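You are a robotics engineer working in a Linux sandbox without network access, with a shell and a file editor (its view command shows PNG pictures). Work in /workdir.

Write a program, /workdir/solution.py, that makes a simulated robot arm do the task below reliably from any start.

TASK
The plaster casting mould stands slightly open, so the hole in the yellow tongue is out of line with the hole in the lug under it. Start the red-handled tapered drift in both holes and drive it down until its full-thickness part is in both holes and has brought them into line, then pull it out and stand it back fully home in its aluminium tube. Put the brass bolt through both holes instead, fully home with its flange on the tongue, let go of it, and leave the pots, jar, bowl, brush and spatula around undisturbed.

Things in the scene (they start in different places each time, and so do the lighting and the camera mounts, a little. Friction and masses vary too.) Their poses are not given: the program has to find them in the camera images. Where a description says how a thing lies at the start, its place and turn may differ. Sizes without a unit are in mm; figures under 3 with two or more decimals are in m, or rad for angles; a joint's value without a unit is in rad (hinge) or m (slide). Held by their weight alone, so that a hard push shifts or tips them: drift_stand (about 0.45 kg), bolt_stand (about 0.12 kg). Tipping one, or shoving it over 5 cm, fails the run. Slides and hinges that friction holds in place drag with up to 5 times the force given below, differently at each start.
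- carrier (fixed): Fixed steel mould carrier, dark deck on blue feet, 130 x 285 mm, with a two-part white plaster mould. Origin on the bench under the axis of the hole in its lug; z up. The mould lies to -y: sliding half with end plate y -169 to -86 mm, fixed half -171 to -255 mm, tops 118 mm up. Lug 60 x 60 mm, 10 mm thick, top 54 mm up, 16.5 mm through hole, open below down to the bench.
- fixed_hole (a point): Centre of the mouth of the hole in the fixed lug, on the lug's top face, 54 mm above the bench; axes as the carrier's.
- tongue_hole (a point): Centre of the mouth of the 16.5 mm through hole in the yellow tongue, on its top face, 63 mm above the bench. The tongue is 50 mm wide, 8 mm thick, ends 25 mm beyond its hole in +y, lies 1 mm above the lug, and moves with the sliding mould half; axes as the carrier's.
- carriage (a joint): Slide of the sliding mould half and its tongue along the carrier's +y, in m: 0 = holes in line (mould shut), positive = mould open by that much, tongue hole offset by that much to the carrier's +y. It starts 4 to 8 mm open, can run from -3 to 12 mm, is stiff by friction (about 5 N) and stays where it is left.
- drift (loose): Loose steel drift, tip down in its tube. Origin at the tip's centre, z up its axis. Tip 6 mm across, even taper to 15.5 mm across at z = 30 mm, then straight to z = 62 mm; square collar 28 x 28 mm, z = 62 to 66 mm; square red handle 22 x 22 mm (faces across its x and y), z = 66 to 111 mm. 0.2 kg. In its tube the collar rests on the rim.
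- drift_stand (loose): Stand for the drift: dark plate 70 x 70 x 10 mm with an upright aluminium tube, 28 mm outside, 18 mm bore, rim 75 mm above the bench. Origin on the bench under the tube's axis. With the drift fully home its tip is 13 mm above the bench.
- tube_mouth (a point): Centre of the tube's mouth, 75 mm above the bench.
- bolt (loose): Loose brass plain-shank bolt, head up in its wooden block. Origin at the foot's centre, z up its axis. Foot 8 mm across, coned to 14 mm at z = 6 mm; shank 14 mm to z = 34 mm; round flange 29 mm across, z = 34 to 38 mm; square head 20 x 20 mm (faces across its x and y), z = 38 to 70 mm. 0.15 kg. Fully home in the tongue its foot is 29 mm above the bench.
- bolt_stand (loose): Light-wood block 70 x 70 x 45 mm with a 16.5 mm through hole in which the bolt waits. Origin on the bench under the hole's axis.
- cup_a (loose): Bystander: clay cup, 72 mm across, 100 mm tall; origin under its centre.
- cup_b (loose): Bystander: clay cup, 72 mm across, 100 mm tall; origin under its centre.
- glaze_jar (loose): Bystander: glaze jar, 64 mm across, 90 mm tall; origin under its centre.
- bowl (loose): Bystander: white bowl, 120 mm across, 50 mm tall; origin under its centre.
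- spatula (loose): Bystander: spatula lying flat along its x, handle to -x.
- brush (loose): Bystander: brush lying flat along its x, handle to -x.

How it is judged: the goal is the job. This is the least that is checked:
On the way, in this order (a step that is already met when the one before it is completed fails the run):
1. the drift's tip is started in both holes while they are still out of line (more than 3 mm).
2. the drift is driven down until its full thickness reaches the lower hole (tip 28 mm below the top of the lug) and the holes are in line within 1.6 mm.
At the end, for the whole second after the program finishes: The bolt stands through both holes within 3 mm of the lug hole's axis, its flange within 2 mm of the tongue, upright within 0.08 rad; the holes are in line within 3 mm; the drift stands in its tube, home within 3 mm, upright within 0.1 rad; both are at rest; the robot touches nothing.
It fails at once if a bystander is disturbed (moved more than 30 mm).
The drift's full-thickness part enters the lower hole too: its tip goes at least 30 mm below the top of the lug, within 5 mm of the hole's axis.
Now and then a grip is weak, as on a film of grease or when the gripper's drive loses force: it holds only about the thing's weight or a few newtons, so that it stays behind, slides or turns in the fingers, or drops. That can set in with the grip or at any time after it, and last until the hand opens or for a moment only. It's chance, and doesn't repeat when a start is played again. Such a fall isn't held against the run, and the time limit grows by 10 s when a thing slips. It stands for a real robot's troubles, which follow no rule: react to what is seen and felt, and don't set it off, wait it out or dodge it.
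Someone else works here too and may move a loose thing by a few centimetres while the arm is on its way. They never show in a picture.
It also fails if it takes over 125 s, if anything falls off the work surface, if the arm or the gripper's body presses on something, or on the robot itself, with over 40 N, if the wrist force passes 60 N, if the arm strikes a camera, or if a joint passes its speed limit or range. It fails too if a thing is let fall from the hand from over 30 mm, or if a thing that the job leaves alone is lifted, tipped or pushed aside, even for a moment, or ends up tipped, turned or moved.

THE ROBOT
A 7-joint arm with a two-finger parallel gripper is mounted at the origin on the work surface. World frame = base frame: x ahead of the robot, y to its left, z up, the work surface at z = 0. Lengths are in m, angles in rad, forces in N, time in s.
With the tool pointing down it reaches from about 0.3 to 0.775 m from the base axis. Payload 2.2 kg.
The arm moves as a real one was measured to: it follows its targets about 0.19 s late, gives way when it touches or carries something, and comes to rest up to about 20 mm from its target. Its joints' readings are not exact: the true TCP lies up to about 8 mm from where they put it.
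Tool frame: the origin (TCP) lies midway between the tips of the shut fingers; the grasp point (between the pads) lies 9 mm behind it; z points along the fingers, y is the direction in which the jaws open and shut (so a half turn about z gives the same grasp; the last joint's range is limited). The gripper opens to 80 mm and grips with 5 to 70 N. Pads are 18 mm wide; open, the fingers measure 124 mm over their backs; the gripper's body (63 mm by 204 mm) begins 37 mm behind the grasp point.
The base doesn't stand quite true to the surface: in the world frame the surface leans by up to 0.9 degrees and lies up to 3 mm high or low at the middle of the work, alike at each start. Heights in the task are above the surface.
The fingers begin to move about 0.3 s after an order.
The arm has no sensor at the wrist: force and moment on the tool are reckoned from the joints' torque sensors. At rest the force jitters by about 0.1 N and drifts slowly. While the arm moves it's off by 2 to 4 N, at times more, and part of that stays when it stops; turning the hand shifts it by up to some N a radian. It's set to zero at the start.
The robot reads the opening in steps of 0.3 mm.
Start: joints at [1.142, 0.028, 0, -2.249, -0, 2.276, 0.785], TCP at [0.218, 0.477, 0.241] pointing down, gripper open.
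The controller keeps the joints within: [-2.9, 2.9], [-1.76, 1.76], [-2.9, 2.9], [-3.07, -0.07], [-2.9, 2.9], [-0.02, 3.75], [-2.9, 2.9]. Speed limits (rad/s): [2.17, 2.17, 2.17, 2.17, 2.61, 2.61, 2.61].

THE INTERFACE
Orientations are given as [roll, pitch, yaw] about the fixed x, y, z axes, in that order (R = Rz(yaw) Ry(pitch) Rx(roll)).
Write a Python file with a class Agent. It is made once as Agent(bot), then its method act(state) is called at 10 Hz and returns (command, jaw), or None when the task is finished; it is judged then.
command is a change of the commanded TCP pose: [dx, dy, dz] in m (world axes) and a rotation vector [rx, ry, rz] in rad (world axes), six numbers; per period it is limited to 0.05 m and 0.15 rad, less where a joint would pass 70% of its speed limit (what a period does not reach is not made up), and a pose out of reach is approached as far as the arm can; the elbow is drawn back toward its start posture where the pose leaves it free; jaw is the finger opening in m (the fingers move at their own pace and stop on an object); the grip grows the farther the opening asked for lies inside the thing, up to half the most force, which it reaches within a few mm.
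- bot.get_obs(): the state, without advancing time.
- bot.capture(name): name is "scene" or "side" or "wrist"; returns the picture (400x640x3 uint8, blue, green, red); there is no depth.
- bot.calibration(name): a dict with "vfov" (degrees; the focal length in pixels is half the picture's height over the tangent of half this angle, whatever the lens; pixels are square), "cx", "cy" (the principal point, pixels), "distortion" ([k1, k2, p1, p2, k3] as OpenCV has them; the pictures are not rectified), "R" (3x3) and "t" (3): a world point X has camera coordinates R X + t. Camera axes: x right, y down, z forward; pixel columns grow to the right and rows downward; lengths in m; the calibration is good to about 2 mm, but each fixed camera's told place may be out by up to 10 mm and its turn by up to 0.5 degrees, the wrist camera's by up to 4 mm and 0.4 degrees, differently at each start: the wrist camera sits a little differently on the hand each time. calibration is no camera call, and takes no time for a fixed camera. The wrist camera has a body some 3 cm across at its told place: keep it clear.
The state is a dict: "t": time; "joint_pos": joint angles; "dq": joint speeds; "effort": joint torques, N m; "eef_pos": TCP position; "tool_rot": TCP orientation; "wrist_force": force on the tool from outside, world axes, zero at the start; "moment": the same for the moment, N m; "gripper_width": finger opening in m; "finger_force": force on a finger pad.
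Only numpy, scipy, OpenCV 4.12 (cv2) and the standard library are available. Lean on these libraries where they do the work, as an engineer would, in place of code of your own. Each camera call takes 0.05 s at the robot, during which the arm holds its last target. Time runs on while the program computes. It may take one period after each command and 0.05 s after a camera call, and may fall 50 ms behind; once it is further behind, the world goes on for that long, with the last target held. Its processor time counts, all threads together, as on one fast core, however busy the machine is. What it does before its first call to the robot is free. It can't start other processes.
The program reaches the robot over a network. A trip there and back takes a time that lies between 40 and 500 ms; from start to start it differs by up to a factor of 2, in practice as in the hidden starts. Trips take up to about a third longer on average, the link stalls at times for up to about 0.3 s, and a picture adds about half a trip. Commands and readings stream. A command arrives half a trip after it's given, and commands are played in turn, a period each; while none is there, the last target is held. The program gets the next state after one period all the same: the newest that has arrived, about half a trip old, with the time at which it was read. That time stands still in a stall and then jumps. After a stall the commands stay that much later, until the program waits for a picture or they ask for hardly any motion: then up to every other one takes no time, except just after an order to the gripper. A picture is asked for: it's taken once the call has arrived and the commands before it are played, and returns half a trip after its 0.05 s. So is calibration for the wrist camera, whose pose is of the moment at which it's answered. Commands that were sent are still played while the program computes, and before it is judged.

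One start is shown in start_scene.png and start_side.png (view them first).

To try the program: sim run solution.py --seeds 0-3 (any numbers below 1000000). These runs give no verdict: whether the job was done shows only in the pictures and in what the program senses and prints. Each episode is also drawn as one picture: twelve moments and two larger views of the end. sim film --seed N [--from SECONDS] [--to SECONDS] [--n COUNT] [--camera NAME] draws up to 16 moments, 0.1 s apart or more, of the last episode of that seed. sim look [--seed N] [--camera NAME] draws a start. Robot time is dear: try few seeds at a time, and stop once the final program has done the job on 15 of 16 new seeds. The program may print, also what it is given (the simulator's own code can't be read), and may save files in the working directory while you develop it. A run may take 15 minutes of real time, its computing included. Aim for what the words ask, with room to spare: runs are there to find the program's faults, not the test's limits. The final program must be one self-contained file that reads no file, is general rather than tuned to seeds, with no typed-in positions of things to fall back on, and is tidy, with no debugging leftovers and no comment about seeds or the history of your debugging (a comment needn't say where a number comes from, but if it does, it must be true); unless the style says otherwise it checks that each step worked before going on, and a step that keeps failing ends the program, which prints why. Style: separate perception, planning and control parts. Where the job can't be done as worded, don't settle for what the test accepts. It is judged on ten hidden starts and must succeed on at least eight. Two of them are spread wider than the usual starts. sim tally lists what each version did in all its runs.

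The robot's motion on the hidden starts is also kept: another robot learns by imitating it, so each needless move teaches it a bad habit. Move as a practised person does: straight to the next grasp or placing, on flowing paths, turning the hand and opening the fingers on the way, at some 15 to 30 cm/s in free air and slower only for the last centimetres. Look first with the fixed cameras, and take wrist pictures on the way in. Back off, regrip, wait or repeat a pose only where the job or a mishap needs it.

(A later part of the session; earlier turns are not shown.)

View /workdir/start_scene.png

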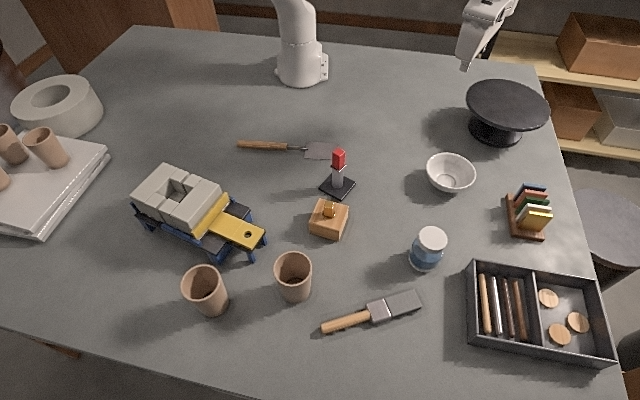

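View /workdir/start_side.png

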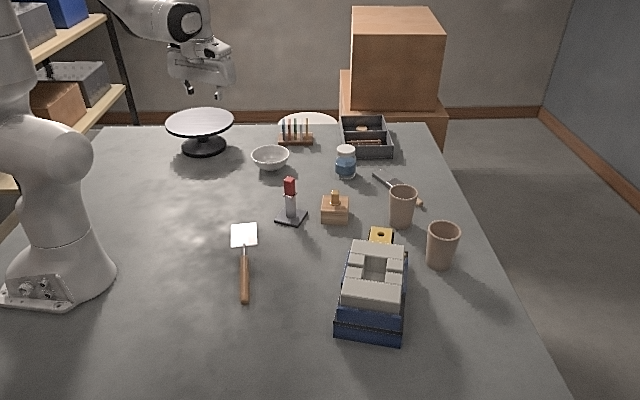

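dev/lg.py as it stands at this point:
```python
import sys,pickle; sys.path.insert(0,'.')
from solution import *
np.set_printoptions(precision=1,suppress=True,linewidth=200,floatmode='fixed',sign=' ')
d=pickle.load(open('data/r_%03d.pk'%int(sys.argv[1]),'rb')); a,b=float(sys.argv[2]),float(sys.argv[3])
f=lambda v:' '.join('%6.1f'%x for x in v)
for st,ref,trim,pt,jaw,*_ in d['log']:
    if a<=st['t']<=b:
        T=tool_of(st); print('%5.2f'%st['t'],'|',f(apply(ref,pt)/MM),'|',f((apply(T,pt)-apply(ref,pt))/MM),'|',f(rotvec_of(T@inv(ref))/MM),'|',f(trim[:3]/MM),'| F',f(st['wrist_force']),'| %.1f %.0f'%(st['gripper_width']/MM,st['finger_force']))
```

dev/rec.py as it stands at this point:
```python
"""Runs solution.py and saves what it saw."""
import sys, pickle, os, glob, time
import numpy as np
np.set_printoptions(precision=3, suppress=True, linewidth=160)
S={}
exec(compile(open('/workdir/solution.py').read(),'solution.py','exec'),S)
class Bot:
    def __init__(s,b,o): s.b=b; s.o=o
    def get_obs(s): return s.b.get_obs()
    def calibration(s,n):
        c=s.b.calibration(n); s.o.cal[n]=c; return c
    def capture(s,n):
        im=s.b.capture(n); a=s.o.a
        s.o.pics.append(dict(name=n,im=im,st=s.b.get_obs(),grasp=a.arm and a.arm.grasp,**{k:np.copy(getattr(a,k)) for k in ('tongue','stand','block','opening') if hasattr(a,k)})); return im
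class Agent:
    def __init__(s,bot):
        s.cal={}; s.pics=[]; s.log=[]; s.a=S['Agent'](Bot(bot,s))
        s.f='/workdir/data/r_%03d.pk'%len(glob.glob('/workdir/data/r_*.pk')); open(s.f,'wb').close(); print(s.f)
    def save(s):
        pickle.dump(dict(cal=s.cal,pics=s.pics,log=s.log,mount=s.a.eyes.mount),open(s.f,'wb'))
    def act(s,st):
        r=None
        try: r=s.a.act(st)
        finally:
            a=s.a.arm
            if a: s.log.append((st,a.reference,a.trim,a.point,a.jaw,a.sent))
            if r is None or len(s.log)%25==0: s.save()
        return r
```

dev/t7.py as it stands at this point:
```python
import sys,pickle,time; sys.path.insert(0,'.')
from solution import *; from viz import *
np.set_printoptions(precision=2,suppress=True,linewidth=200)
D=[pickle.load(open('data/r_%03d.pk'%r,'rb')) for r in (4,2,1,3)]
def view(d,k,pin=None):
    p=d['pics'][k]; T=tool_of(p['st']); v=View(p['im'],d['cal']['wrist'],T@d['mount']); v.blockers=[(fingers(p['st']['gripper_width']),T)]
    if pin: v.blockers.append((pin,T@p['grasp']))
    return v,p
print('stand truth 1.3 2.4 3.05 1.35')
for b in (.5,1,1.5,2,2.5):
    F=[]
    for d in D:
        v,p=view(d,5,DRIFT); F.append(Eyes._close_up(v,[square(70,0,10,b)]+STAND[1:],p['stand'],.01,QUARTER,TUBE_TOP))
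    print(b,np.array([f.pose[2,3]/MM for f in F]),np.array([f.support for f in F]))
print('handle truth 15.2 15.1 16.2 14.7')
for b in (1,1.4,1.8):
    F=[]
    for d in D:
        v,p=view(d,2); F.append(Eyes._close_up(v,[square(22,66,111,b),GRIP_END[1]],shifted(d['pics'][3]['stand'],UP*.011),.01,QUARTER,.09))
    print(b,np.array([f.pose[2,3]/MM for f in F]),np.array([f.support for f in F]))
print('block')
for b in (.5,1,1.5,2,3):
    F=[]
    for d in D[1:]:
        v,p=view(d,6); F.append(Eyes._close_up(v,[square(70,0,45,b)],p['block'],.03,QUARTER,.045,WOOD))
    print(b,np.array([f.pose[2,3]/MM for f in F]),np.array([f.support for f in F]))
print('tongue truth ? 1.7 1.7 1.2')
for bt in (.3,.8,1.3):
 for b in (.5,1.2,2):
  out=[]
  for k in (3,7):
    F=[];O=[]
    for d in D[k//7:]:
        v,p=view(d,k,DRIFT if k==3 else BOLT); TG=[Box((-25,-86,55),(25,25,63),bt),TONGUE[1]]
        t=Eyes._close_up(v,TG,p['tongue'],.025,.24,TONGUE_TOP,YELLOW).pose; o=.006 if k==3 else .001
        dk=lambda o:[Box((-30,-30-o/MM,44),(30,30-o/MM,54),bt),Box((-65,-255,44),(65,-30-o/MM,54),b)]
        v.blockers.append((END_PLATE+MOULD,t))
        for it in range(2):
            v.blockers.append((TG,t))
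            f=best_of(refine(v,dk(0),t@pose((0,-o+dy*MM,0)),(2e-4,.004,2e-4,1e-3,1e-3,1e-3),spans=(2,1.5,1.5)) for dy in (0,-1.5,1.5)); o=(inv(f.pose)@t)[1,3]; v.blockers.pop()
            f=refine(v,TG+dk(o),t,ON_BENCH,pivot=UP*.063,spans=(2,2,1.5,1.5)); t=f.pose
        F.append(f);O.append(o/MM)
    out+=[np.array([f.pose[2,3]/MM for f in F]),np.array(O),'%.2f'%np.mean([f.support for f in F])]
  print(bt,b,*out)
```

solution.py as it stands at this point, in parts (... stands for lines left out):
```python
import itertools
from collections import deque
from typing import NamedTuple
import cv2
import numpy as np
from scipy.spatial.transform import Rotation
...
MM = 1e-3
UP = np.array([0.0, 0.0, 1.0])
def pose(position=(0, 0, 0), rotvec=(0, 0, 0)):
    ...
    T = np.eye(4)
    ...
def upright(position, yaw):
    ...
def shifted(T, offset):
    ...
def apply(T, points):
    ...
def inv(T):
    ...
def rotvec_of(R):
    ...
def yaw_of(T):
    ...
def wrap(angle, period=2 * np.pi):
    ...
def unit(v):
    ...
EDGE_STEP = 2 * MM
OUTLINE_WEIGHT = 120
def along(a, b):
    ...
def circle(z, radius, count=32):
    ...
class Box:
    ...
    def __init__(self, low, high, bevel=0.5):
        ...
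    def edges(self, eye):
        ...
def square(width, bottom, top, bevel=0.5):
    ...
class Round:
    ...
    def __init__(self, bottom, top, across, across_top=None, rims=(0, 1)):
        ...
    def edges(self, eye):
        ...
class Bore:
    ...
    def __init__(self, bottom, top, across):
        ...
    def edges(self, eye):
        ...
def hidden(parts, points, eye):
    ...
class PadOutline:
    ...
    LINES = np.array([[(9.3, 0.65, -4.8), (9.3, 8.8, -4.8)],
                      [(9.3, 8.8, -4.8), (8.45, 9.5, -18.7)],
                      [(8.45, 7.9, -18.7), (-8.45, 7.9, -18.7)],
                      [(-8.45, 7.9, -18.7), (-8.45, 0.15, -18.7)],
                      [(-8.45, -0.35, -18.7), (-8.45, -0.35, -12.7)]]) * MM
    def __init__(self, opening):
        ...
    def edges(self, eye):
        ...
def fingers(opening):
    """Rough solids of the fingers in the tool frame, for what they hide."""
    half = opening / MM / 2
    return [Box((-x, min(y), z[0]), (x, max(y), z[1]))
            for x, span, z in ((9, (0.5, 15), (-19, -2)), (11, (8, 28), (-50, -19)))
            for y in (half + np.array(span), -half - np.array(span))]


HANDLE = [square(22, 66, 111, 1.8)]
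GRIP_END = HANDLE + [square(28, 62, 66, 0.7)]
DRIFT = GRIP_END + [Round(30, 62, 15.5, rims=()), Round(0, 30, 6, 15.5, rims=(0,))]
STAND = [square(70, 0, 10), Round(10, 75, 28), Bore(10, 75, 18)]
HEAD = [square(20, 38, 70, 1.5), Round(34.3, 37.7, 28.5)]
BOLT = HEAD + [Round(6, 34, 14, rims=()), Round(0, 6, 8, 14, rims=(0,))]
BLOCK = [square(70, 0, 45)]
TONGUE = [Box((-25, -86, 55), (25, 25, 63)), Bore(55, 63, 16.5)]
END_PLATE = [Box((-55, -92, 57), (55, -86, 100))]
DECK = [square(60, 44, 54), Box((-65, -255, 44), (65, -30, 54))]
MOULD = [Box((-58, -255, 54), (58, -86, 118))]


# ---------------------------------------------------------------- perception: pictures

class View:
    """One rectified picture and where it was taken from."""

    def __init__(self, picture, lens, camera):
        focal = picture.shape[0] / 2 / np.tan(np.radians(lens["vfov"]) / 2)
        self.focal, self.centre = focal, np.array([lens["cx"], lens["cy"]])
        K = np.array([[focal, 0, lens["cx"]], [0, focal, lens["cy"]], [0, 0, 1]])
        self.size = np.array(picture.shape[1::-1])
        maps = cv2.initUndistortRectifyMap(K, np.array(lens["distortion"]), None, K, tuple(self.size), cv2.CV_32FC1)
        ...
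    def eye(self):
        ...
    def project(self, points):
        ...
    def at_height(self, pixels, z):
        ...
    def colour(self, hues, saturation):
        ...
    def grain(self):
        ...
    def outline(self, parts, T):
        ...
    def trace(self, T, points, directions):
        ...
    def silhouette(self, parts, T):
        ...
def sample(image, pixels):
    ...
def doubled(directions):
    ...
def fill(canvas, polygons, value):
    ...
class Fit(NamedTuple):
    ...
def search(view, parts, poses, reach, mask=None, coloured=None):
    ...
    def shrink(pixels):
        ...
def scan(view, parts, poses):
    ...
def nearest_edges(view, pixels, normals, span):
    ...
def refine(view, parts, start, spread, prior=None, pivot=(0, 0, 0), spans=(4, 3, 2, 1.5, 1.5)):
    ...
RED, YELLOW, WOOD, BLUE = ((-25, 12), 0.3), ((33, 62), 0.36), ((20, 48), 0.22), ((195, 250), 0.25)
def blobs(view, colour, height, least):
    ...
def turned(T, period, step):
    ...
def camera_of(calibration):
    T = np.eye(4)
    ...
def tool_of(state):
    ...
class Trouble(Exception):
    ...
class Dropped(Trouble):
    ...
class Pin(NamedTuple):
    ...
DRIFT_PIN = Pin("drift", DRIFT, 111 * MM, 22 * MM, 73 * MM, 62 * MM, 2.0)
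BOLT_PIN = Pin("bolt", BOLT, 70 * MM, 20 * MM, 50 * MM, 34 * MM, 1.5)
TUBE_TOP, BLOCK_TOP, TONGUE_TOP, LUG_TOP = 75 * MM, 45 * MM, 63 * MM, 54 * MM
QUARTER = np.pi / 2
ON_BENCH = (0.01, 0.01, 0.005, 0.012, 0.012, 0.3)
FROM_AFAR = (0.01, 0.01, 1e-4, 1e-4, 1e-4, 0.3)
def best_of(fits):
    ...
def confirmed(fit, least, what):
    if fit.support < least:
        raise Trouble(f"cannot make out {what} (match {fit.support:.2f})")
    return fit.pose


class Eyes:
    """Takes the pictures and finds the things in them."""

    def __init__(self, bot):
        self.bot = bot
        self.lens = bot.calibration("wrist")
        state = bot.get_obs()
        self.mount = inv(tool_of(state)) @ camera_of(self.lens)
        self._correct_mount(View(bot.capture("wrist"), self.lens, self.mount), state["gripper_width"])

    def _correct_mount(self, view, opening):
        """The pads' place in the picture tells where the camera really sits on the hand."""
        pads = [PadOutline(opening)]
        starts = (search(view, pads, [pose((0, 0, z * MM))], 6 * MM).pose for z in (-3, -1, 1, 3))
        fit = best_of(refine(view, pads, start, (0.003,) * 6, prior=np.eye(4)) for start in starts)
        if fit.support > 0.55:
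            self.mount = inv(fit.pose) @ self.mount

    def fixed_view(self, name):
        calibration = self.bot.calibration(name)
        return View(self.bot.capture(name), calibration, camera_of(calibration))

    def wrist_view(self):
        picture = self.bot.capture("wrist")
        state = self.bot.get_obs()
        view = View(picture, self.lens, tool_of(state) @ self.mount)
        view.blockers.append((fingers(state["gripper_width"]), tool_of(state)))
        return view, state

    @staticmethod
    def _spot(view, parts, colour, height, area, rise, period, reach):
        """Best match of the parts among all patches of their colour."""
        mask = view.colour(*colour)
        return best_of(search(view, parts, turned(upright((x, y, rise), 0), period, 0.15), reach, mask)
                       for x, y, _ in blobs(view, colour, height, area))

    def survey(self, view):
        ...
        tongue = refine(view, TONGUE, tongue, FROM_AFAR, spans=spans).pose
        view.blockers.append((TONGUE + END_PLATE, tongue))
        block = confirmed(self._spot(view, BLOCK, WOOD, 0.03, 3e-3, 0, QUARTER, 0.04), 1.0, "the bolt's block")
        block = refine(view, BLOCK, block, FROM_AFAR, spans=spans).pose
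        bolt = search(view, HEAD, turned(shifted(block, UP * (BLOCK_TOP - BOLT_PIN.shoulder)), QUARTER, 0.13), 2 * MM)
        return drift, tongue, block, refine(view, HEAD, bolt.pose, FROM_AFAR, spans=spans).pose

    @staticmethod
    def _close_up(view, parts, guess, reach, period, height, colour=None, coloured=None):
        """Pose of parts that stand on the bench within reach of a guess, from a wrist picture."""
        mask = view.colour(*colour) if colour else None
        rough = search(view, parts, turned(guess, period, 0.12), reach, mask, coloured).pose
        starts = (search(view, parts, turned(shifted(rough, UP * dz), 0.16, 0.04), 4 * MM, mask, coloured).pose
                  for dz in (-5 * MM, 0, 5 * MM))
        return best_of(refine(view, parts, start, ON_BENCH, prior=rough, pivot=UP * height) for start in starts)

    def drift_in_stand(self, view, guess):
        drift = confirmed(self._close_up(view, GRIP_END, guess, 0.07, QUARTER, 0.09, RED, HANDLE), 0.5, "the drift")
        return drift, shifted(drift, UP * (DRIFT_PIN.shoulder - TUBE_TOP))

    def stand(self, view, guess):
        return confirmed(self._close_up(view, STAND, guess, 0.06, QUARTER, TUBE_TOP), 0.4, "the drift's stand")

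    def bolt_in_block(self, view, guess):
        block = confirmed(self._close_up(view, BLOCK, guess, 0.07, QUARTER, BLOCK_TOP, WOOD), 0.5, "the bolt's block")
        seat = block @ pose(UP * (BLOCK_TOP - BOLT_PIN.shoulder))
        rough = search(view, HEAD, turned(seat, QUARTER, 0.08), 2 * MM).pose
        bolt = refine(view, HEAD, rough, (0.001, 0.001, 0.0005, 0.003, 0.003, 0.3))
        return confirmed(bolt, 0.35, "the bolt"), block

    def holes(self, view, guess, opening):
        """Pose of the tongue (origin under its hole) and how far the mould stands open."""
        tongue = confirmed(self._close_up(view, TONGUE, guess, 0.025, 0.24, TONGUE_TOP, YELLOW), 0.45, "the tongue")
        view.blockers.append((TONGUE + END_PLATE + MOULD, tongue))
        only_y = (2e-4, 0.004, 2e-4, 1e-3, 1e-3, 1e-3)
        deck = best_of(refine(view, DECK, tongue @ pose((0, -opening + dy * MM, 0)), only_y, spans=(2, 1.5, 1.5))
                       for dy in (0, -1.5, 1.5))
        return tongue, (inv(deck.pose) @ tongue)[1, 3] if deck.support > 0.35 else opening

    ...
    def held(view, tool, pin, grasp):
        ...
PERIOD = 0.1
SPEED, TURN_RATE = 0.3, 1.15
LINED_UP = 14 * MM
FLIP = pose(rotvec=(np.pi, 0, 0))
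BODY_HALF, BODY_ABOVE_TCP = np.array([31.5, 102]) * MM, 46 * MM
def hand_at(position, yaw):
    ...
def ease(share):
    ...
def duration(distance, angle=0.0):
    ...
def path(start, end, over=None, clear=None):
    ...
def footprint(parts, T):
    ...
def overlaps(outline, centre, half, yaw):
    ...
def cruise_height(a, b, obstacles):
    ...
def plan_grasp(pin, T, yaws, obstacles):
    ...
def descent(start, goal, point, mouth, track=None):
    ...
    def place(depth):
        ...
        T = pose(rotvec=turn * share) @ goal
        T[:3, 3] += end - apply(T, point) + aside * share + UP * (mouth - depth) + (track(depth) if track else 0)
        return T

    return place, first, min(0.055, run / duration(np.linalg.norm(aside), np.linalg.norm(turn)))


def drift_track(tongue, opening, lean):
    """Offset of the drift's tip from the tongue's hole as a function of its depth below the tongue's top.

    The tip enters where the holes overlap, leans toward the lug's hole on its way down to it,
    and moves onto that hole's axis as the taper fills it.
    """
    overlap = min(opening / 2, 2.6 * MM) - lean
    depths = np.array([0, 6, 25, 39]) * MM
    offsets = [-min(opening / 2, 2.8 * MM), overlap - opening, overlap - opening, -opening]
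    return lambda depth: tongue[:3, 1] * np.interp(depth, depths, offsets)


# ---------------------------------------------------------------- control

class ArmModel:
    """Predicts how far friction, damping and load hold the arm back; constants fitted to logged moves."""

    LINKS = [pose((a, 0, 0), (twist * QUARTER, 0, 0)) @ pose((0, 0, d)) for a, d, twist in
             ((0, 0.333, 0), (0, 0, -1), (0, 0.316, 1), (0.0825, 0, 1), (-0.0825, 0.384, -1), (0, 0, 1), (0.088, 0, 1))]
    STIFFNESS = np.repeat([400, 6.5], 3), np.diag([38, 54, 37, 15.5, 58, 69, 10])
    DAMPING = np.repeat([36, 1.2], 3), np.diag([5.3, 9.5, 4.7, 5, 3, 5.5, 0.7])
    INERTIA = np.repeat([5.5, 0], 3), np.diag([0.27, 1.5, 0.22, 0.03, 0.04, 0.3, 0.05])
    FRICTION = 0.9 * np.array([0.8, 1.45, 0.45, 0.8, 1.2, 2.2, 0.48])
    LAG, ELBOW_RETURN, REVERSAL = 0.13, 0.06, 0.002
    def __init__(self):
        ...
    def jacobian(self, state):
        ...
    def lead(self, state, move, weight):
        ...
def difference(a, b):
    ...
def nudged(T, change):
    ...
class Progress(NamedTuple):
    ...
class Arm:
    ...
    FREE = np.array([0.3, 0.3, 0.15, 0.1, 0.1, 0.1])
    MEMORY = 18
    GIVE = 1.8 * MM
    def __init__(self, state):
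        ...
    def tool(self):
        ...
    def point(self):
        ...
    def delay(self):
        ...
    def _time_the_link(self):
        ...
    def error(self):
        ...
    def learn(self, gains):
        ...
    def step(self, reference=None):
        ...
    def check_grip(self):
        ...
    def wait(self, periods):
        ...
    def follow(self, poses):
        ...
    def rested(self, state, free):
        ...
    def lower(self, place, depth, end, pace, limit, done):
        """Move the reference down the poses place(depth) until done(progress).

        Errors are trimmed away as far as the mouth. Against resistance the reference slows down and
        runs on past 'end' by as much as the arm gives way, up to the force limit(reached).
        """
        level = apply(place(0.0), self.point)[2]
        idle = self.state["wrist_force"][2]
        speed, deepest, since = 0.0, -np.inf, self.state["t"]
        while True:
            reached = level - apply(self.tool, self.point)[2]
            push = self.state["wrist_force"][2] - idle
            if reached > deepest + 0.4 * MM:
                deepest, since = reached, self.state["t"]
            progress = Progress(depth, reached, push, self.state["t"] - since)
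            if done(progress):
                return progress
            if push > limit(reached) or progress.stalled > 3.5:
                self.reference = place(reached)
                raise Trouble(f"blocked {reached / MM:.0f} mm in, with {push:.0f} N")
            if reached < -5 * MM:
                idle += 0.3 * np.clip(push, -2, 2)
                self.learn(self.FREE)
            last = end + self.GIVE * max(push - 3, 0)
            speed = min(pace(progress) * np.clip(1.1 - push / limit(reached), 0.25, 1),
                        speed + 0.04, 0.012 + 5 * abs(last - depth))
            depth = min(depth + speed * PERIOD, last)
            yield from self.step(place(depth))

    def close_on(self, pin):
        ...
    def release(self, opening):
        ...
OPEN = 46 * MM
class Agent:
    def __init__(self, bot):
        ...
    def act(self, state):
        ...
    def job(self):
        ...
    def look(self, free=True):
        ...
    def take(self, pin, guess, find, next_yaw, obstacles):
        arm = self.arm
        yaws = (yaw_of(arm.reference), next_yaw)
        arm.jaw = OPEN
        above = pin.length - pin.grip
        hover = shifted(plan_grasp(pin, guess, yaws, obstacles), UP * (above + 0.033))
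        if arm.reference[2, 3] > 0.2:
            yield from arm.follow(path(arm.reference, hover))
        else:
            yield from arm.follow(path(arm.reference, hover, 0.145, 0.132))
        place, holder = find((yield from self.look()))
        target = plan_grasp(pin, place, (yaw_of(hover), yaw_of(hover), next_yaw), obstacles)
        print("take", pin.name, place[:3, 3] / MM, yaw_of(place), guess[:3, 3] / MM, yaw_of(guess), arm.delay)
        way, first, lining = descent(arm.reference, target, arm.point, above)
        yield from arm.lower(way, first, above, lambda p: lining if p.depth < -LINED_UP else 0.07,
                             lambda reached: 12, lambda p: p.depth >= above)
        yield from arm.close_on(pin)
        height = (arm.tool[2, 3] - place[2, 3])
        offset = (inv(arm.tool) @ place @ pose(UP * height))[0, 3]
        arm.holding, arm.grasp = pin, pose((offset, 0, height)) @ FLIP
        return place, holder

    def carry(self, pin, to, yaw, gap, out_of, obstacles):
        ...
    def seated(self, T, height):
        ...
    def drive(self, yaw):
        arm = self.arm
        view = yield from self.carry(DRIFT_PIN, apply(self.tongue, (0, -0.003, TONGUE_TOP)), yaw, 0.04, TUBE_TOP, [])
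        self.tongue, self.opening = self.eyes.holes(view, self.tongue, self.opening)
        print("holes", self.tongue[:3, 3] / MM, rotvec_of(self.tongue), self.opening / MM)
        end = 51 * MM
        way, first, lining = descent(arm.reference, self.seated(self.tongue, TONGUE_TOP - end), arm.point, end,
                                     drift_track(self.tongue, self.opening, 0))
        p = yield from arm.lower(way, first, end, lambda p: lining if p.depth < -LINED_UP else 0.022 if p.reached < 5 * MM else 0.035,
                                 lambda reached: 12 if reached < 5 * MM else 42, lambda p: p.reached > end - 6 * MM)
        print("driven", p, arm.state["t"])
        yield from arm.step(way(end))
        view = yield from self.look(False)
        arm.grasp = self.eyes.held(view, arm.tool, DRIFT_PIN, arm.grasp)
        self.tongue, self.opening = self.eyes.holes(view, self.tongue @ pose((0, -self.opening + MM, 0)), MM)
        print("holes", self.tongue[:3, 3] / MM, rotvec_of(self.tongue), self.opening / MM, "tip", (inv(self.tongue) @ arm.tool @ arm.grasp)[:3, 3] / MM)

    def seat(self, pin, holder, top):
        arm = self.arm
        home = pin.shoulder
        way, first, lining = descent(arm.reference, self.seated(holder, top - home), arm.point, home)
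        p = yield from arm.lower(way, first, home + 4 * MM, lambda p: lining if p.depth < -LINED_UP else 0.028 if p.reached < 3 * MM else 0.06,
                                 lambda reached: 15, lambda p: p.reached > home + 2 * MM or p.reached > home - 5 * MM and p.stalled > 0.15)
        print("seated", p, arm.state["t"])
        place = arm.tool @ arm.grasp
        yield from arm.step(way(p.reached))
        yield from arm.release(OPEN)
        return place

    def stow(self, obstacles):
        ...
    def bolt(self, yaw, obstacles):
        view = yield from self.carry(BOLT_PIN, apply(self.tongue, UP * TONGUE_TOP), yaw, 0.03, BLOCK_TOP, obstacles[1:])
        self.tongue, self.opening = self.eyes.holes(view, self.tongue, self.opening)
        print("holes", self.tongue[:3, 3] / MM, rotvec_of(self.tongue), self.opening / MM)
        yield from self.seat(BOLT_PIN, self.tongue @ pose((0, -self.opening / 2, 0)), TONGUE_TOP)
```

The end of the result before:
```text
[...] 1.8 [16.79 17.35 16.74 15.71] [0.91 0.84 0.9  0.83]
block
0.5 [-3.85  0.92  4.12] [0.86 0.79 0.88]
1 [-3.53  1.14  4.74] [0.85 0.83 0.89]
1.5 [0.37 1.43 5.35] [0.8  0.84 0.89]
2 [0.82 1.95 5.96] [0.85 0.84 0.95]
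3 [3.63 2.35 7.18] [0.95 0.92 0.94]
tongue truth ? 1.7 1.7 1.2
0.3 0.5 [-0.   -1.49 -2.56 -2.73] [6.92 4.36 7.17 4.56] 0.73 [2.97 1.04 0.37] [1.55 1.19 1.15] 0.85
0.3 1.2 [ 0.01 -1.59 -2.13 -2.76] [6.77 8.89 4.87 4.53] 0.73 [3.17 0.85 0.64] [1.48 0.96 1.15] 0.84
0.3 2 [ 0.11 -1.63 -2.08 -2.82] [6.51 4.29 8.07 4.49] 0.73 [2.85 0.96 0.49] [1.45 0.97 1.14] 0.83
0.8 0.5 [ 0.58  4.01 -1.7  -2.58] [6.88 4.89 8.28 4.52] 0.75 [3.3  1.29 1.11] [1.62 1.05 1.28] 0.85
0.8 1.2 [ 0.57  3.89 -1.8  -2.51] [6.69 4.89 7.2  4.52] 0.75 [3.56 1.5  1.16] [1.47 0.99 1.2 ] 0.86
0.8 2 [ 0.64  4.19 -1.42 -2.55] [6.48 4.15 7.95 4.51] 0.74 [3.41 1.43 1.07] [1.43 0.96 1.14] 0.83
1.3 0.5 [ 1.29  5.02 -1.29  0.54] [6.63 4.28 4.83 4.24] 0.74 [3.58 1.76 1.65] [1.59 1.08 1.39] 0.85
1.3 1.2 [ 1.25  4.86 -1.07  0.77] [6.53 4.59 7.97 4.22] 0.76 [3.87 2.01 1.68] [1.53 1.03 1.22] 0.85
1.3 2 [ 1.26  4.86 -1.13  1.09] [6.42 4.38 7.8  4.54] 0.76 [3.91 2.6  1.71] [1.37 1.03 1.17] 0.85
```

```bash
cd /workdir; python3 - <<'E'
s=open('dev/perc.py').read()
s=s.replace("square(22, 66, 111, 1.8)","square(22, 66, 111, 1.5)").replace("square(70, 0, 10)","square(70, 0, 10, 1.2)").replace("square(70, 0, 45)","square(70, 0, 45, 1.7)")
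s=s.replace("(25, 25, 63))","(25, 25, 63), 0.9)").replace("DECK = [square(60, 44, 54), Box((-65, -255, 44), (65, -30, 54))]\n","")
s=s.replace('''MOULD = [Box((-58, -255, 54), (58, -86, 118))]
''','''MOULD = [Box((-58, -255, 54), (58, -86, 118))]


def deck(opening):
    """The lug and the deck in the tongue's frame, with the mould open by so much."""
    back = opening / MM
    return [Box((-30, -30 - back, 44), (30, 30 - back, 54), 0.9), Box((-65, -255, 44), (65, -30 - back, 54), 1.2)]
''')
open('dev/perc.py','w').write(s)
s=open('dev/rest.py').read()
a=s.index("    @staticmethod\n    def _close_up"); b=s.index("    def drift_in_stand")
s=s[:a]+'''    @staticmethod
    def _close_up(view, parts, guess, reach, period, height, colour=None, coloured=None, doubt=5 * MM):
        """Pose of parts on the bench, within reach of a guess whose height is in so much doubt."""
        mask = view.colour(*colour) if colour else None
        rough = search(view, parts, turned(guess, period, 0.12), reach, mask, coloured).pose
        starts = (search(view, parts, turned(shifted(rough, UP * dz), 0.12, 0.04), 4 * MM, mask, coloured).pose
                  for dz in (-doubt, 0, doubt))
        spread = (0.01, 0.01, doubt * 0.7, 0.01, 0.01, 0.3)
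        return best_of(refine(view, parts, start, spread, rough, UP * height) for start in starts)

'''+s[b:]
s=s.replace("QUARTER, TUBE_TOP), 0.4","QUARTER, TUBE_TOP, doubt=1.2 * MM), 0.4")
a=s.index("    def holes("); b=s.index("    @staticmethod\n    def held")
s=s[:a]+'''    def tongue(self, view, guess, opening):
        """Pose of the tongue, with its origin on the bench under its hole."""
        rough = confirmed(self._close_up(view, TONGUE, guess, 0.025, 0.24, TONGUE_TOP, YELLOW), 0.45, "the tongue")
        view.blockers.append((END_PLATE + MOULD, rough))
        mouth = UP * TONGUE_TOP
        sight = apply(rough, mouth) - view.eye
        # The wide deck fixes the distance; the tongue alone then fixes its hole.
        whole = best_of(refine(view, TONGUE + deck(opening), shifted(rough, sight / sight[2] * dz * MM),
                               (0.01, 0.01, 0.004, 0.008, 0.008, 0.1), pivot=mouth, spans=(2, 2, 1.5, 1.5))
                        for dz in (-4, -2, 0, 2, 4))
        return refine(view, TONGUE, whole.pose, (0.003, 0.003, 3e-4, 0.001, 0.001, 0.01), pivot=mouth, spans=(2, 1.5, 1.5)).pose

    @staticmethod
    def opening(view, tongue):
        """How far the mould stands open, seen from beyond the tongue's end."""
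        view.blockers.append((TONGUE, tongue))
        only_y = (2e-4, 0.004, 2e-4, 1e-3, 1e-3, 1e-3)
        lug = best_of(refine(view, deck(0), tongue @ pose((0, -y * MM, 0)), only_y, spans=(2, 1.5, 1.5))
                      for y in (1, 0, 2.5, 4, 5.5, 7))
        return (inv(confirmed(lug, 0.35, "the lug")) @ tongue)[1, 3]

'''+s[b:]
a=s.index("def drift_track("); b=s.index("# ---------------------------------------------------------------- control")
s=s[:a]+'''def drift_track(tongue, lean):
    """Offset of the drift's tip from the tongue's hole as a function of its depth below the tongue's top.

    The tip enters on the side where the holes overlap and leans that way on its way down to the
    lug, so that it finds the lower hole whether the mould is open by 4 or by 8 mm.
    """
    return lambda depth: -tongue[:3, 1] * np.interp(depth, np.array([0, 5, 20, 39]) * MM,
                                                    [2.5 * MM, 4.5 * MM + lean, 4.5 * MM, 5.5 * MM])


'''+s[b:]
s=s.replace('''        self.tongue, self.opening = self.eyes.holes(view, self.tongue, self.opening)
        print("holes", self.tongue[:3, 3] / MM, rotvec_of(self.tongue), self.opening / MM)
        end = 51 * MM''','''        self.stand[2, 3] = self.picked - arm.point[2] - 0.013
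        self.tongue = self.eyes.tongue(view, self.tongue, 6 * MM)
        print("holes", self.tongue[:3, 3] / MM, rotvec_of(self.tongue))
        end = 47 * MM''').replace("drift_track(self.tongue, self.opening, 0)","drift_track(self.tongue, 0)")
s=s.replace('''        self.tongue, self.opening = self.eyes.holes(view, self.tongue @ pose((0, -self.opening + MM, 0)), MM)
        print("holes", self.tongue[:3, 3] / MM, rotvec_of(self.tongue), self.opening / MM, "tip", (inv(self.tongue) @ arm.tool @ arm.grasp)[:3, 3] / MM)''','''        print("tip", (inv(self.tongue) @ arm.tool @ arm.grasp)[:3, 3] / MM)
        self.tongue = self.tongue @ pose((0, -5 * MM, 0))''')
s=s.replace("        self.tongue, self.opening = self.eyes.holes(view, self.tongue, self.opening)\n","        self.tongue = self.eyes.tongue(view, self.tongue, MM)\n        self.opening = self.eyes.opening(view, self.tongue)\n")
s=s.replace("        height = (arm.tool[2, 3] - place[2, 3])\n","        self.picked = arm.tool[2, 3]\n        height = (arm.tool[2, 3] - place[2, 3])\n")
s=s.replace("0.012 + 5 * abs","0.012 + 3 * abs").replace("home - 5 * MM and","home - 8 * MM and")
s=s.replace('print("driven", p,','print("driven", np.array(p)*(1e3,1e3,1,1),').replace('print("seated", p,','print("seated", np.array(p)*(1e3,1e3,1,1),')
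open('dev/rest.py','w').write(s)
s=open('dev/rec.py').read()
s=s.replace("s.f='/workdir/data/r_%03d.pk'%len(glob.glob('/workdir/data/r_*.pk')); open(s.f,'wb').close(); print(s.f)","""k=len(glob.glob('/workdir/data/r_*.pk'))
        while True:
            s.f='/workdir/data/r_%03d.pk'%k
            try: open(s.f,'xb').close(); break
            except FileExistsError: k+=1
        print(s.f)""")
open('dev/rec.py','w').write(s)
E
cat dev/perc.py dev/rest.py > solution.py
cat > dev/t8.py <<'E'
exec(open('dev/t7.py').read().split("print('stand")[0])
E_=Eyes.__new__(Eyes)
for d in D:
    v,p=view(d,3,DRIFT); t0=time.time(); t=E_.tongue(v,p['tongue'],.006); print(t[:3,3]/MM,time.time()-t0,end=' ')
    if len(d['pics'])>7:
        v,p=view(d,7,BOLT); t=E_.tongue(v,p['tongue'],.001); print(t[:3,3]/MM,E_.opening(v,t)/MM)
E
python3 dev/t8.py; python3 dev/lg.py 2 7.5 17.5
```

```text
[445.21 106.08   0.86] 0.11729168891906738 [606.19 127.04   4.16] 0.11288189888000488 [606.92 124.38   3.51] 1.5086509335545395
[482.47 141.53  -1.5 ] 0.12433385848999023 [481.5  136.67   1.77] 1.0659913251111486
[436.97  34.18   0.65] 0.11214900016784668 [437.08  32.42   0.82] 1.1809580489451246
 7.53 |  589.6  342.2   31.9 |    0.0   -0.1  -14.9 |    4.4   -0.6   -2.8 |   -2.5   -1.2    1.4 | F    0.6    0.6    3.7 | 22.0 35
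 7.62 |  589.6  342.2   45.6 |    0.1   -0.1  -28.7 |    4.5   -0.7   -2.8 |   -2.5   -1.2    1.4 | F    0.7    0.6    4.1 | 22.0 35
 7.72 |  589.6  342.2   61.9 |    0.1   -0.1  -44.9 |    4.6   -0.8   -2.8 |   -2.5   -1.2    1.4 | F    0.9    0.5    4.3 | 22.0 35
 7.83 |  589.6  342.2   78.9 |    0.1   -0.0  -62.0 |    4.6   -0.9   -2.8 |   -2.5   -1.2    1.4 | F    0.7    0.4    4.8 | 22.0 35
 7.92 |  589.6  342.2   94.9 |    0.1   -0.0  -78.0 |    4.7   -0.9   -2.8 |   -2.5   -1.2    1.4 | F    0.6    0.2    5.1 | 22.0 35
 8.03 |  589.6  342.0  108.3 |    0.2    0.3  -91.0 |    5.4   -0.9   -1.9 |   -2.5   -1.2    1.4 | F    2.3    0.6   -0.5 | 22.0 35
 8.12 |  590.0  337.7  117.2 |   -0.5    4.6  -97.9 |    5.7    0.5   20.8 |   -2.5   -1.2    1.4 | F    0.9    1.2   -2.3 | 22.0 35
 8.22 |  590.9  328.3  120.0 |   -1.3   14.1  -92.9 |    6.0    1.3   70.0 |   -2.5   -1.2    1.4 | F    1.2    2.4   -5.0 | 22.0 35
 8.32 |  592.1  314.7  120.0 |   -2.5   27.7  -80.5 |    6.1    1.5  141.2 |   -2.5   -1.2    1.4 | F    1.9    1.7   -3.9 | 22.0 35
 8.43 |  593.6  297.8  120.0 |   -4.2   44.6  -63.3 |    5.9    1.6  230.1 |   -2.5   -1.2    1.4 | F    1.7    1.3   -5.4 | 22.0 35
 8.53 |  595.4  278.3  120.0 |   -6.7   63.7  -46.1 |    5.6    1.6  332.0 |   -2.5   -1.2    1.4 | F    0.0    1.5   -3.7 | 22.0 35
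 8.62 |  597.3  257.2  120.0 |   -9.6   84.3  -31.2 |    5.5    1.8  442.2 |   -2.5   -1.2    1.4 | F    0.9    2.4   -2.0 | 22.0 35
 8.72 |  599.3  235.3  120.0 |  -12.4  104.8  -17.4 |    6.8    2.3  546.1 |   -2.5   -1.2    1.4 | F    0.9    2.6   -4.2 | 22.0 35
 8.82 |  601.2  213.5  120.0 |  -11.6  124.0   -7.9 |    9.2   -5.7  633.7 |   -2.5   -1.2    1.4 | F    0.4    2.1   -2.0 | 22.0 35
 8.93 |  603.1  192.6  120.0 |  -10.4  135.4   -2.8 |    9.5   -9.6  686.7 |   -2.5   -1.2    1.4 | F    0.7    3.3   -3.5 | 22.0 35
 9.02 |  604.8  173.5  120.0 |  -11.0  142.9   -2.3 |    5.8   -5.9  731.4 |   -2.5   -1.2    1.4 | F    0.4    1.2   -2.3 | 22.0 35
 9.12 |  606.3  157.0  120.0 |  -10.9  140.8   -2.3 |    1.7   -1.4  728.4 |   -2.5   -1.2    1.4 | F    0.2    2.6   -1.4 | 22.0 35
 9.21 |  607.5  144.1  120.0 |  -10.6  137.7   -2.2 |    0.2   -0.2  716.5 |   -2.5   -1.2    1.4 | F    0.1    2.9   -1.9 | 22.0 35
 9.32 |  608.2  135.5  118.0 |   -9.5  121.8    0.3 |   -0.9    0.4  639.0 |   -2.5   -1.2    1.4 | F    0.0    2.9   -1.9 | 22.0 35
 9.43 |  608.5  132.1  109.6 |   -8.3  102.9    9.1 |   -1.3    0.7  546.0 |   -2.5   -1.2    1.4 | F   -0.1    0.9   -2.6 | 22.0 35
 9.53 |  608.5  132.1  103.2 |   -6.9   80.8   15.8 |   -1.3    1.0  435.3 |   -2.5   -1.2    1.4 | F   -0.7    2.6   -2.6 | 22.0 35
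 9.62 |  608.5  132.1  103.0 |   -5.6   61.4   16.2 |   -1.1    0.9  337.1 |   -2.5   -1.2    1.4 | F   -0.3    2.3   -1.9 | 22.0 35
 9.72 |  608.5  132.1  103.0 |   -4.0   40.6   16.2 |   -0.7    0.6  230.2 |   -2.5   -1.2    1.4 | F   -0.6    0.8   -1.5 | 22.0 35
 9.82 |  608.5  132.1  103.0 |   -2.6   25.5   16.0 |   -0.2    0.0  151.6 |   -2.5   -1.2    1.4 | F   -0.7    1.6   -2.3 | 22.0 35
 9.93 |  608.5  132.1  103.0 |   -1.1   11.6   15.3 |    0.8   -0.9   77.6 |   -2.5   -1.2    1.4 | F   -1.2    0.5   -1.7 | 22.0 35
10.02 |  607.6  129.9   97.1 |   -0.1    4.4   17.1 |    0.1   -0.2   35.3 |   -3.1   -0.8    2.7 | F   -1.5    1.4   -0.5 | 22.0 35
11.10 |  607.4  127.9   91.6 |    1.5    1.5    6.8 |  -10.3    0.9   -2.1 |   -3.2   -0.7    2.9 | F   -0.2    0.5   -1.4 | 22.0 35
11.20 |  607.3  125.7   86.1 |    1.6    3.7   12.3 |  -16.6    6.3   -2.1 |   -3.3   -0.6    3.1 | F   -0.1    0.3   -1.4 | 22.0 35
11.30 |  607.2  124.8   80.6 |    1.7    4.6   17.8 |  -19.3    8.6   -2.1 |   -3.4   -0.5    3.2 | F   -0.1    0.2   -1.5 | 22.0 35
11.40 |  607.2  124.8   78.4 |    1.7    4.6   20.0 |  -19.3    8.6   -2.1 |   -3.4   -0.5    3.4 | F   -0.0    0.2   -1.4 | 22.0 35
11.50 |  607.2  124.8   76.2 |    1.7    4.6   22.2 |  -19.2    8.6   -2.1 |   -3.5   -0.6    3.1 | F   -0.0    0.1   -1.3 | 22.0 35
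11.59 |  607.2  124.8   74.0 |    1.3    5.2   23.8 |  -16.9    9.6   -1.5 |   -3.4   -0.8    2.8 | F   -0.4    0.5   -1.0 | 22.0 35
11.70 |  607.2  124.8   71.8 |    0.8    5.0   23.5 |  -11.6    8.7    3.6 |   -3.4   -1.0    2.8 | F   -1.5    0.7   -1.2 | 22.0 35
11.80 |  607.2  124.8   69.6 |    0.5    2.2   21.5 |   -7.4    5.5    7.2 |   -3.4   -0.7    2.8 | F   -2.0    0.4   -1.3 | 22.0 35
11.90 |  607.2  124.8   67.4 |    0.1   -1.1   18.7 |   -4.7    2.9    8.6 |   -3.4   -0.1    2.8 | F   -0.8    0.5   -1.2 | 22.0 35
12.00 |  607.2  124.8   65.2 |   -0.0   -2.8   16.4 |   -3.6    1.2    6.4 |   -3.4    0.6    2.8 | F   -1.0   -0.1   -1.4 | 22.0 35
12.10 |  607.2  124.8   63.0 |    0.0   -2.7   15.4 |   -3.7   -0.1    6.7 |   -3.4    1.1    2.9 | F   -1.1   -0.5   -0.5 | 22.0 35
12.20 |  607.2  124.8   60.8 |   -0.0   -1.7   15.0 |   -3.7   -1.0    8.3 |   -3.4    1.1    2.9 | F   -1.1    0.2   -1.0 | 22.0 35
12.30 |  607.2  124.8   58.7 |   -0.0   -1.1   14.7 |   -3.9   -1.5    9.2 |   -3.4    0.8    2.9 | F   -1.2   -0.2    0.9 | 22.0 35
12.40 |  607.2  124.8   56.5 |   -0.1   -0.8   14.7 |   -4.1   -1.7    5.4 |   -3.4    0.8    2.9 | F   -1.3   -0.5   -0.5 | 22.0 35
12.50 |  607.2  124.8   54.3 |   -0.2   -0.4   14.6 |   -3.4   -1.6    1.4 |   -3.4    0.8    2.9 | F   -1.5    0.4    0.6 | 22.0 35
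12.61 |  607.2  124.8   52.1 |   -0.2    0.4   14.4 |   -2.0   -1.5   -0.7 |   -3.4    0.8    2.9 | F   -1.6    0.8    0.3 | 22.0 35
12.70 |  607.2  124.8   49.9 |   -0.2    0.9   14.6 |   -1.3   -1.5   -1.8 |   -3.4    0.8    2.9 | F   -1.8    0.5   -0.1 | 22.0 35
12.80 |  607.2  124.8   47.7 |   -0.3    1.2   14.6 |   -0.7   -1.4   -2.6 |   -3.4    0.8    2.9 | F   -2.1    0.2   -1.1 | 22.0 35
12.90 |  607.2  124.8   44.2 |   -0.3    1.2   15.9 |   -0.3   -1.3   -3.3 |   -3.4    0.8    2.9 | F   -0.3    0.6   -1.3 | 22.0 35
12.99 |  607.3  124.6   40.7 |   -0.4    1.3   17.5 |    0.0   -1.3   -3.8 |   -3.4    0.8    2.9 | F   -0.7   -1.2   -0.6 | 22.0 35
13.10 |  607.6  124.0   37.2 |   -0.6    1.8   18.6 |    0.2   -1.3   -3.9 |   -3.4    0.8    2.9 | F   -1.6    0.4   -0.7 | 22.0 35
13.21 |  607.8  123.5   33.7 |   -1.1    2.5   19.7 |    0.5   -0.7   -4.0 |   -3.4    0.8    2.9 | F   -2.3    0.2    0.5 | 22.0 35
13.30 |  608.1  122.9   30.2 |   -1.6    3.3   21.2 |    0.8   -0.4   -4.0 |   -3.4    0.8    2.9 | F   -1.2    1.0   -0.1 | 22.0 35
13.40 |  608.3  122.5   26.7 |   -2.0    3.9   22.6 |    1.0   -0.1   -4.0 |   -3.4    0.8    2.9 | F   -1.1   -0.6    0.4 | 22.0 35
13.50 |  608.3  122.5   23.2 |   -2.3    4.1   23.6 |    1.2    0.4   -3.9 |   -3.4    0.8    2.9 | F   -1.4    1.3    1.0 | 22.0 35
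13.61 |  608.3  122.5   19.7 |   -2.7    4.4   23.8 |    1.4    1.3   -3.1 |   -3.4    0.8    2.9 | F   -2.2    0.7   -0.5 | 22.0 35
13.70 |  608.3  122.5   16.2 |   -3.0    4.3   24.8 |    0.9    2.1   -1.3 |   -3.4    0.8    2.9 | F   -3.4    1.0    3.4 | 22.0 35
13.81 |  608.3  122.5   13.5 |   -3.0    4.3   27.1 |    0.9    2.1    1.3 |   -3.4    0.8    2.9 | F   -3.6    1.4    4.1 | 22.0 35
13.90 |  608.3  122.5   12.1 |   -2.9    4.3   28.4 |    1.2    2.0    3.4 |   -3.4    0.8    2.9 | F   -4.9    1.9    4.7 | 22.0 35
14.00 |  608.3  122.5    8.9 |   -2.8    4.4   31.2 |    1.6    1.7    5.4 |   -3.4    0.8    2.9 | F   -5.3    1.4    7.3 | 22.0 35
14.10 |  608.3  122.5    6.2 |   -2.8    4.3   33.1 |    2.0    1.3    6.4 |   -3.4    0.8    2.9 | F   -5.7    1.2    8.1 | 22.0 35
14.20 |  608.3  122.5    4.9 |   -2.8    4.1   32.7 |    2.2    0.3    6.5 |   -3.4    0.8    2.9 | F   -4.6    1.3    8.7 | 22.0 35
14.29 |  608.3  122.5    4.6 |   -2.7    3.7   30.5 |    2.1   -0.6    6.5 |   -3.4    0.8    2.9 | F   -6.8    0.7    8.9 | 22.0 35
14.40 |  608.3  122.5    8.7 |   -2.6    3.1   22.0 |    1.6   -1.3    6.0 |   -3.4    0.8    2.9 | F   -5.6    0.3    6.6 | 22.0 35
14.50 |  608.3  122.5   10.0 |   -2.3    2.4   16.1 |    1.3   -2.3    5.0 |   -3.4    0.8    2.9 | F   -4.7    0.7    5.9 | 22.0 35
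14.60 |  608.3  122.5   16.0 |   -2.3    2.1    6.0 |    1.2   -2.8    4.5 |   -3.4    0.8    2.9 | F   -2.5    1.3    4.2 | 22.0 35
14.68 |  608.0  122.5   20.0 |   -2.3    2.0   -1.4 |    1.1   -3.4    4.5 |   -3.4    0.8    2.9 | F   -2.8    0.8    4.6 | 22.0 35
15.71 |  608.0  122.5   29.6 |   -2.3    2.1  -16.8 |    2.2   -4.1   -1.3 |   -3.4    0.8    2.9 | F   -1.1    1.0   -3.5 | 22.0 35
15.80 |  608.0  122.5   43.4 |   -2.3    2.1  -30.6 |    2.2   -4.1   -1.3 |   -3.4    0.8    2.9 | F   -1.1    1.0   -3.6 | 22.0 35
15.90 |  608.0  122.5   59.7 |   -2.3    2.1  -47.0 |    2.2   -4.1   -1.3 |   -3.4    0.8    2.9 | F   -1.1    1.0   -3.5 | 22.0 35
16.00 |  608.0  122.5   77.0 |   -2.3    2.1  -64.2 |    2.2   -4.1   -1.3 |   -3.4    0.8    2.9 | F   -1.2    1.0   -3.6 | 22.0 35
16.08 |  608.0  122.5   93.3 |   -2.3    2.1  -80.6 |    2.2   -4.1   -1.3 |   -3.4    0.8    2.9 | F   -1.2    1.0   -3.5 | 22.0 35
16.20 |  607.6  127.6  107.1 |   -2.0   -3.0  -94.3 |    2.7   -4.1   -1.4 |   -3.4    0.8    2.9 | F   -0.8    1.0   -4.3 | 22.0 35
16.30 |  606.4  141.4  116.5 |   -0.9  -16.9 -103.0 |    4.0   -4.5   -2.3 |   -3.4    0.8    2.9 | F    0.2    1.8   -7.8 | 22.0 35
16.40 |  604.7  162.2  120.0 |    0.9  -37.7 -101.7 |    4.9   -4.9   -2.6 |   -3.4    0.8    2.9 | F   -0.3    0.4   -9.0 | 22.0 35
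16.50 |  602.5  187.8  120.0 |    2.9  -63.4  -90.1 |    5.6   -4.8   -2.6 |   -3.4    0.8    2.9 | F   -1.4    0.8   -5.3 | 22.0 35
16.61 |  600.1  216.4  120.0 |    5.2  -92.2  -69.4 |    6.4   -5.6   -2.2 |   -3.4    0.8    2.9 | F   -1.4    0.6   -4.2 | 22.0 35
16.70 |  597.6  246.1  120.0 |    7.4 -121.9  -49.8 |    8.1   -8.7   -1.8 |   -3.4    0.8    2.9 | F   -1.8   -0.2   -3.4 | 22.0 35
16.79 |  595.2  274.9  120.0 |    9.1 -150.1  -31.9 |    9.6  -11.4   -1.2 |   -3.4    0.8    2.9 | F   -1.2   -0.8   -3.2 | 22.0 35
16.90 |  593.0  300.7  120.0 |   10.8 -171.0  -15.0 |   12.4  -13.1   -0.4 |   -3.4    0.8    2.9 | F   -1.4   -1.4   -3.2 | 22.0 35
17.00 |  591.3  321.8  120.0 |   13.3 -179.9   -4.8 |   16.6  -13.9    0.5 |   -3.4    0.8    2.9 | F   -1.4   -1.9   -2.6 | 22.0 35
17.10 |  590.0  336.2  120.0 |   13.8 -175.5    0.1 |   18.2  -12.9    1.9 |   -3.4    0.8    2.9 | F   -1.5   -1.3   -1.8 | 22.0 35
17.21 |  589.6  341.8  119.4 |   12.2 -154.9    1.3 |   16.3   -9.8    3.6 |   -3.4    0.8    2.9 | F   -1.1   -1.4   -2.0 | 22.0 35
17.30 |  589.6  341.8  119.0 |    9.9 -129.5    0.9 |   13.8   -6.6    4.8 |   -3.4    0.8    2.9 | F   -0.3   -2.4   -3.0 | 22.0 35
17.40 |  589.6  341.8  119.0 |    7.0 -100.7    0.4 |   11.1   -3.4    5.9 |   -3.4    0.8    2.9 | F   -1.3   -1.7   -2.0 | 22.0 35
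17.50 |  589.6  341.8  119.0 |    4.0  -72.7    0.6 |    8.4   -0.7    6.3 |   -3.4    0.8    2.9 | F   -0.7   -2.0   -3.5 | 22.0 35
```

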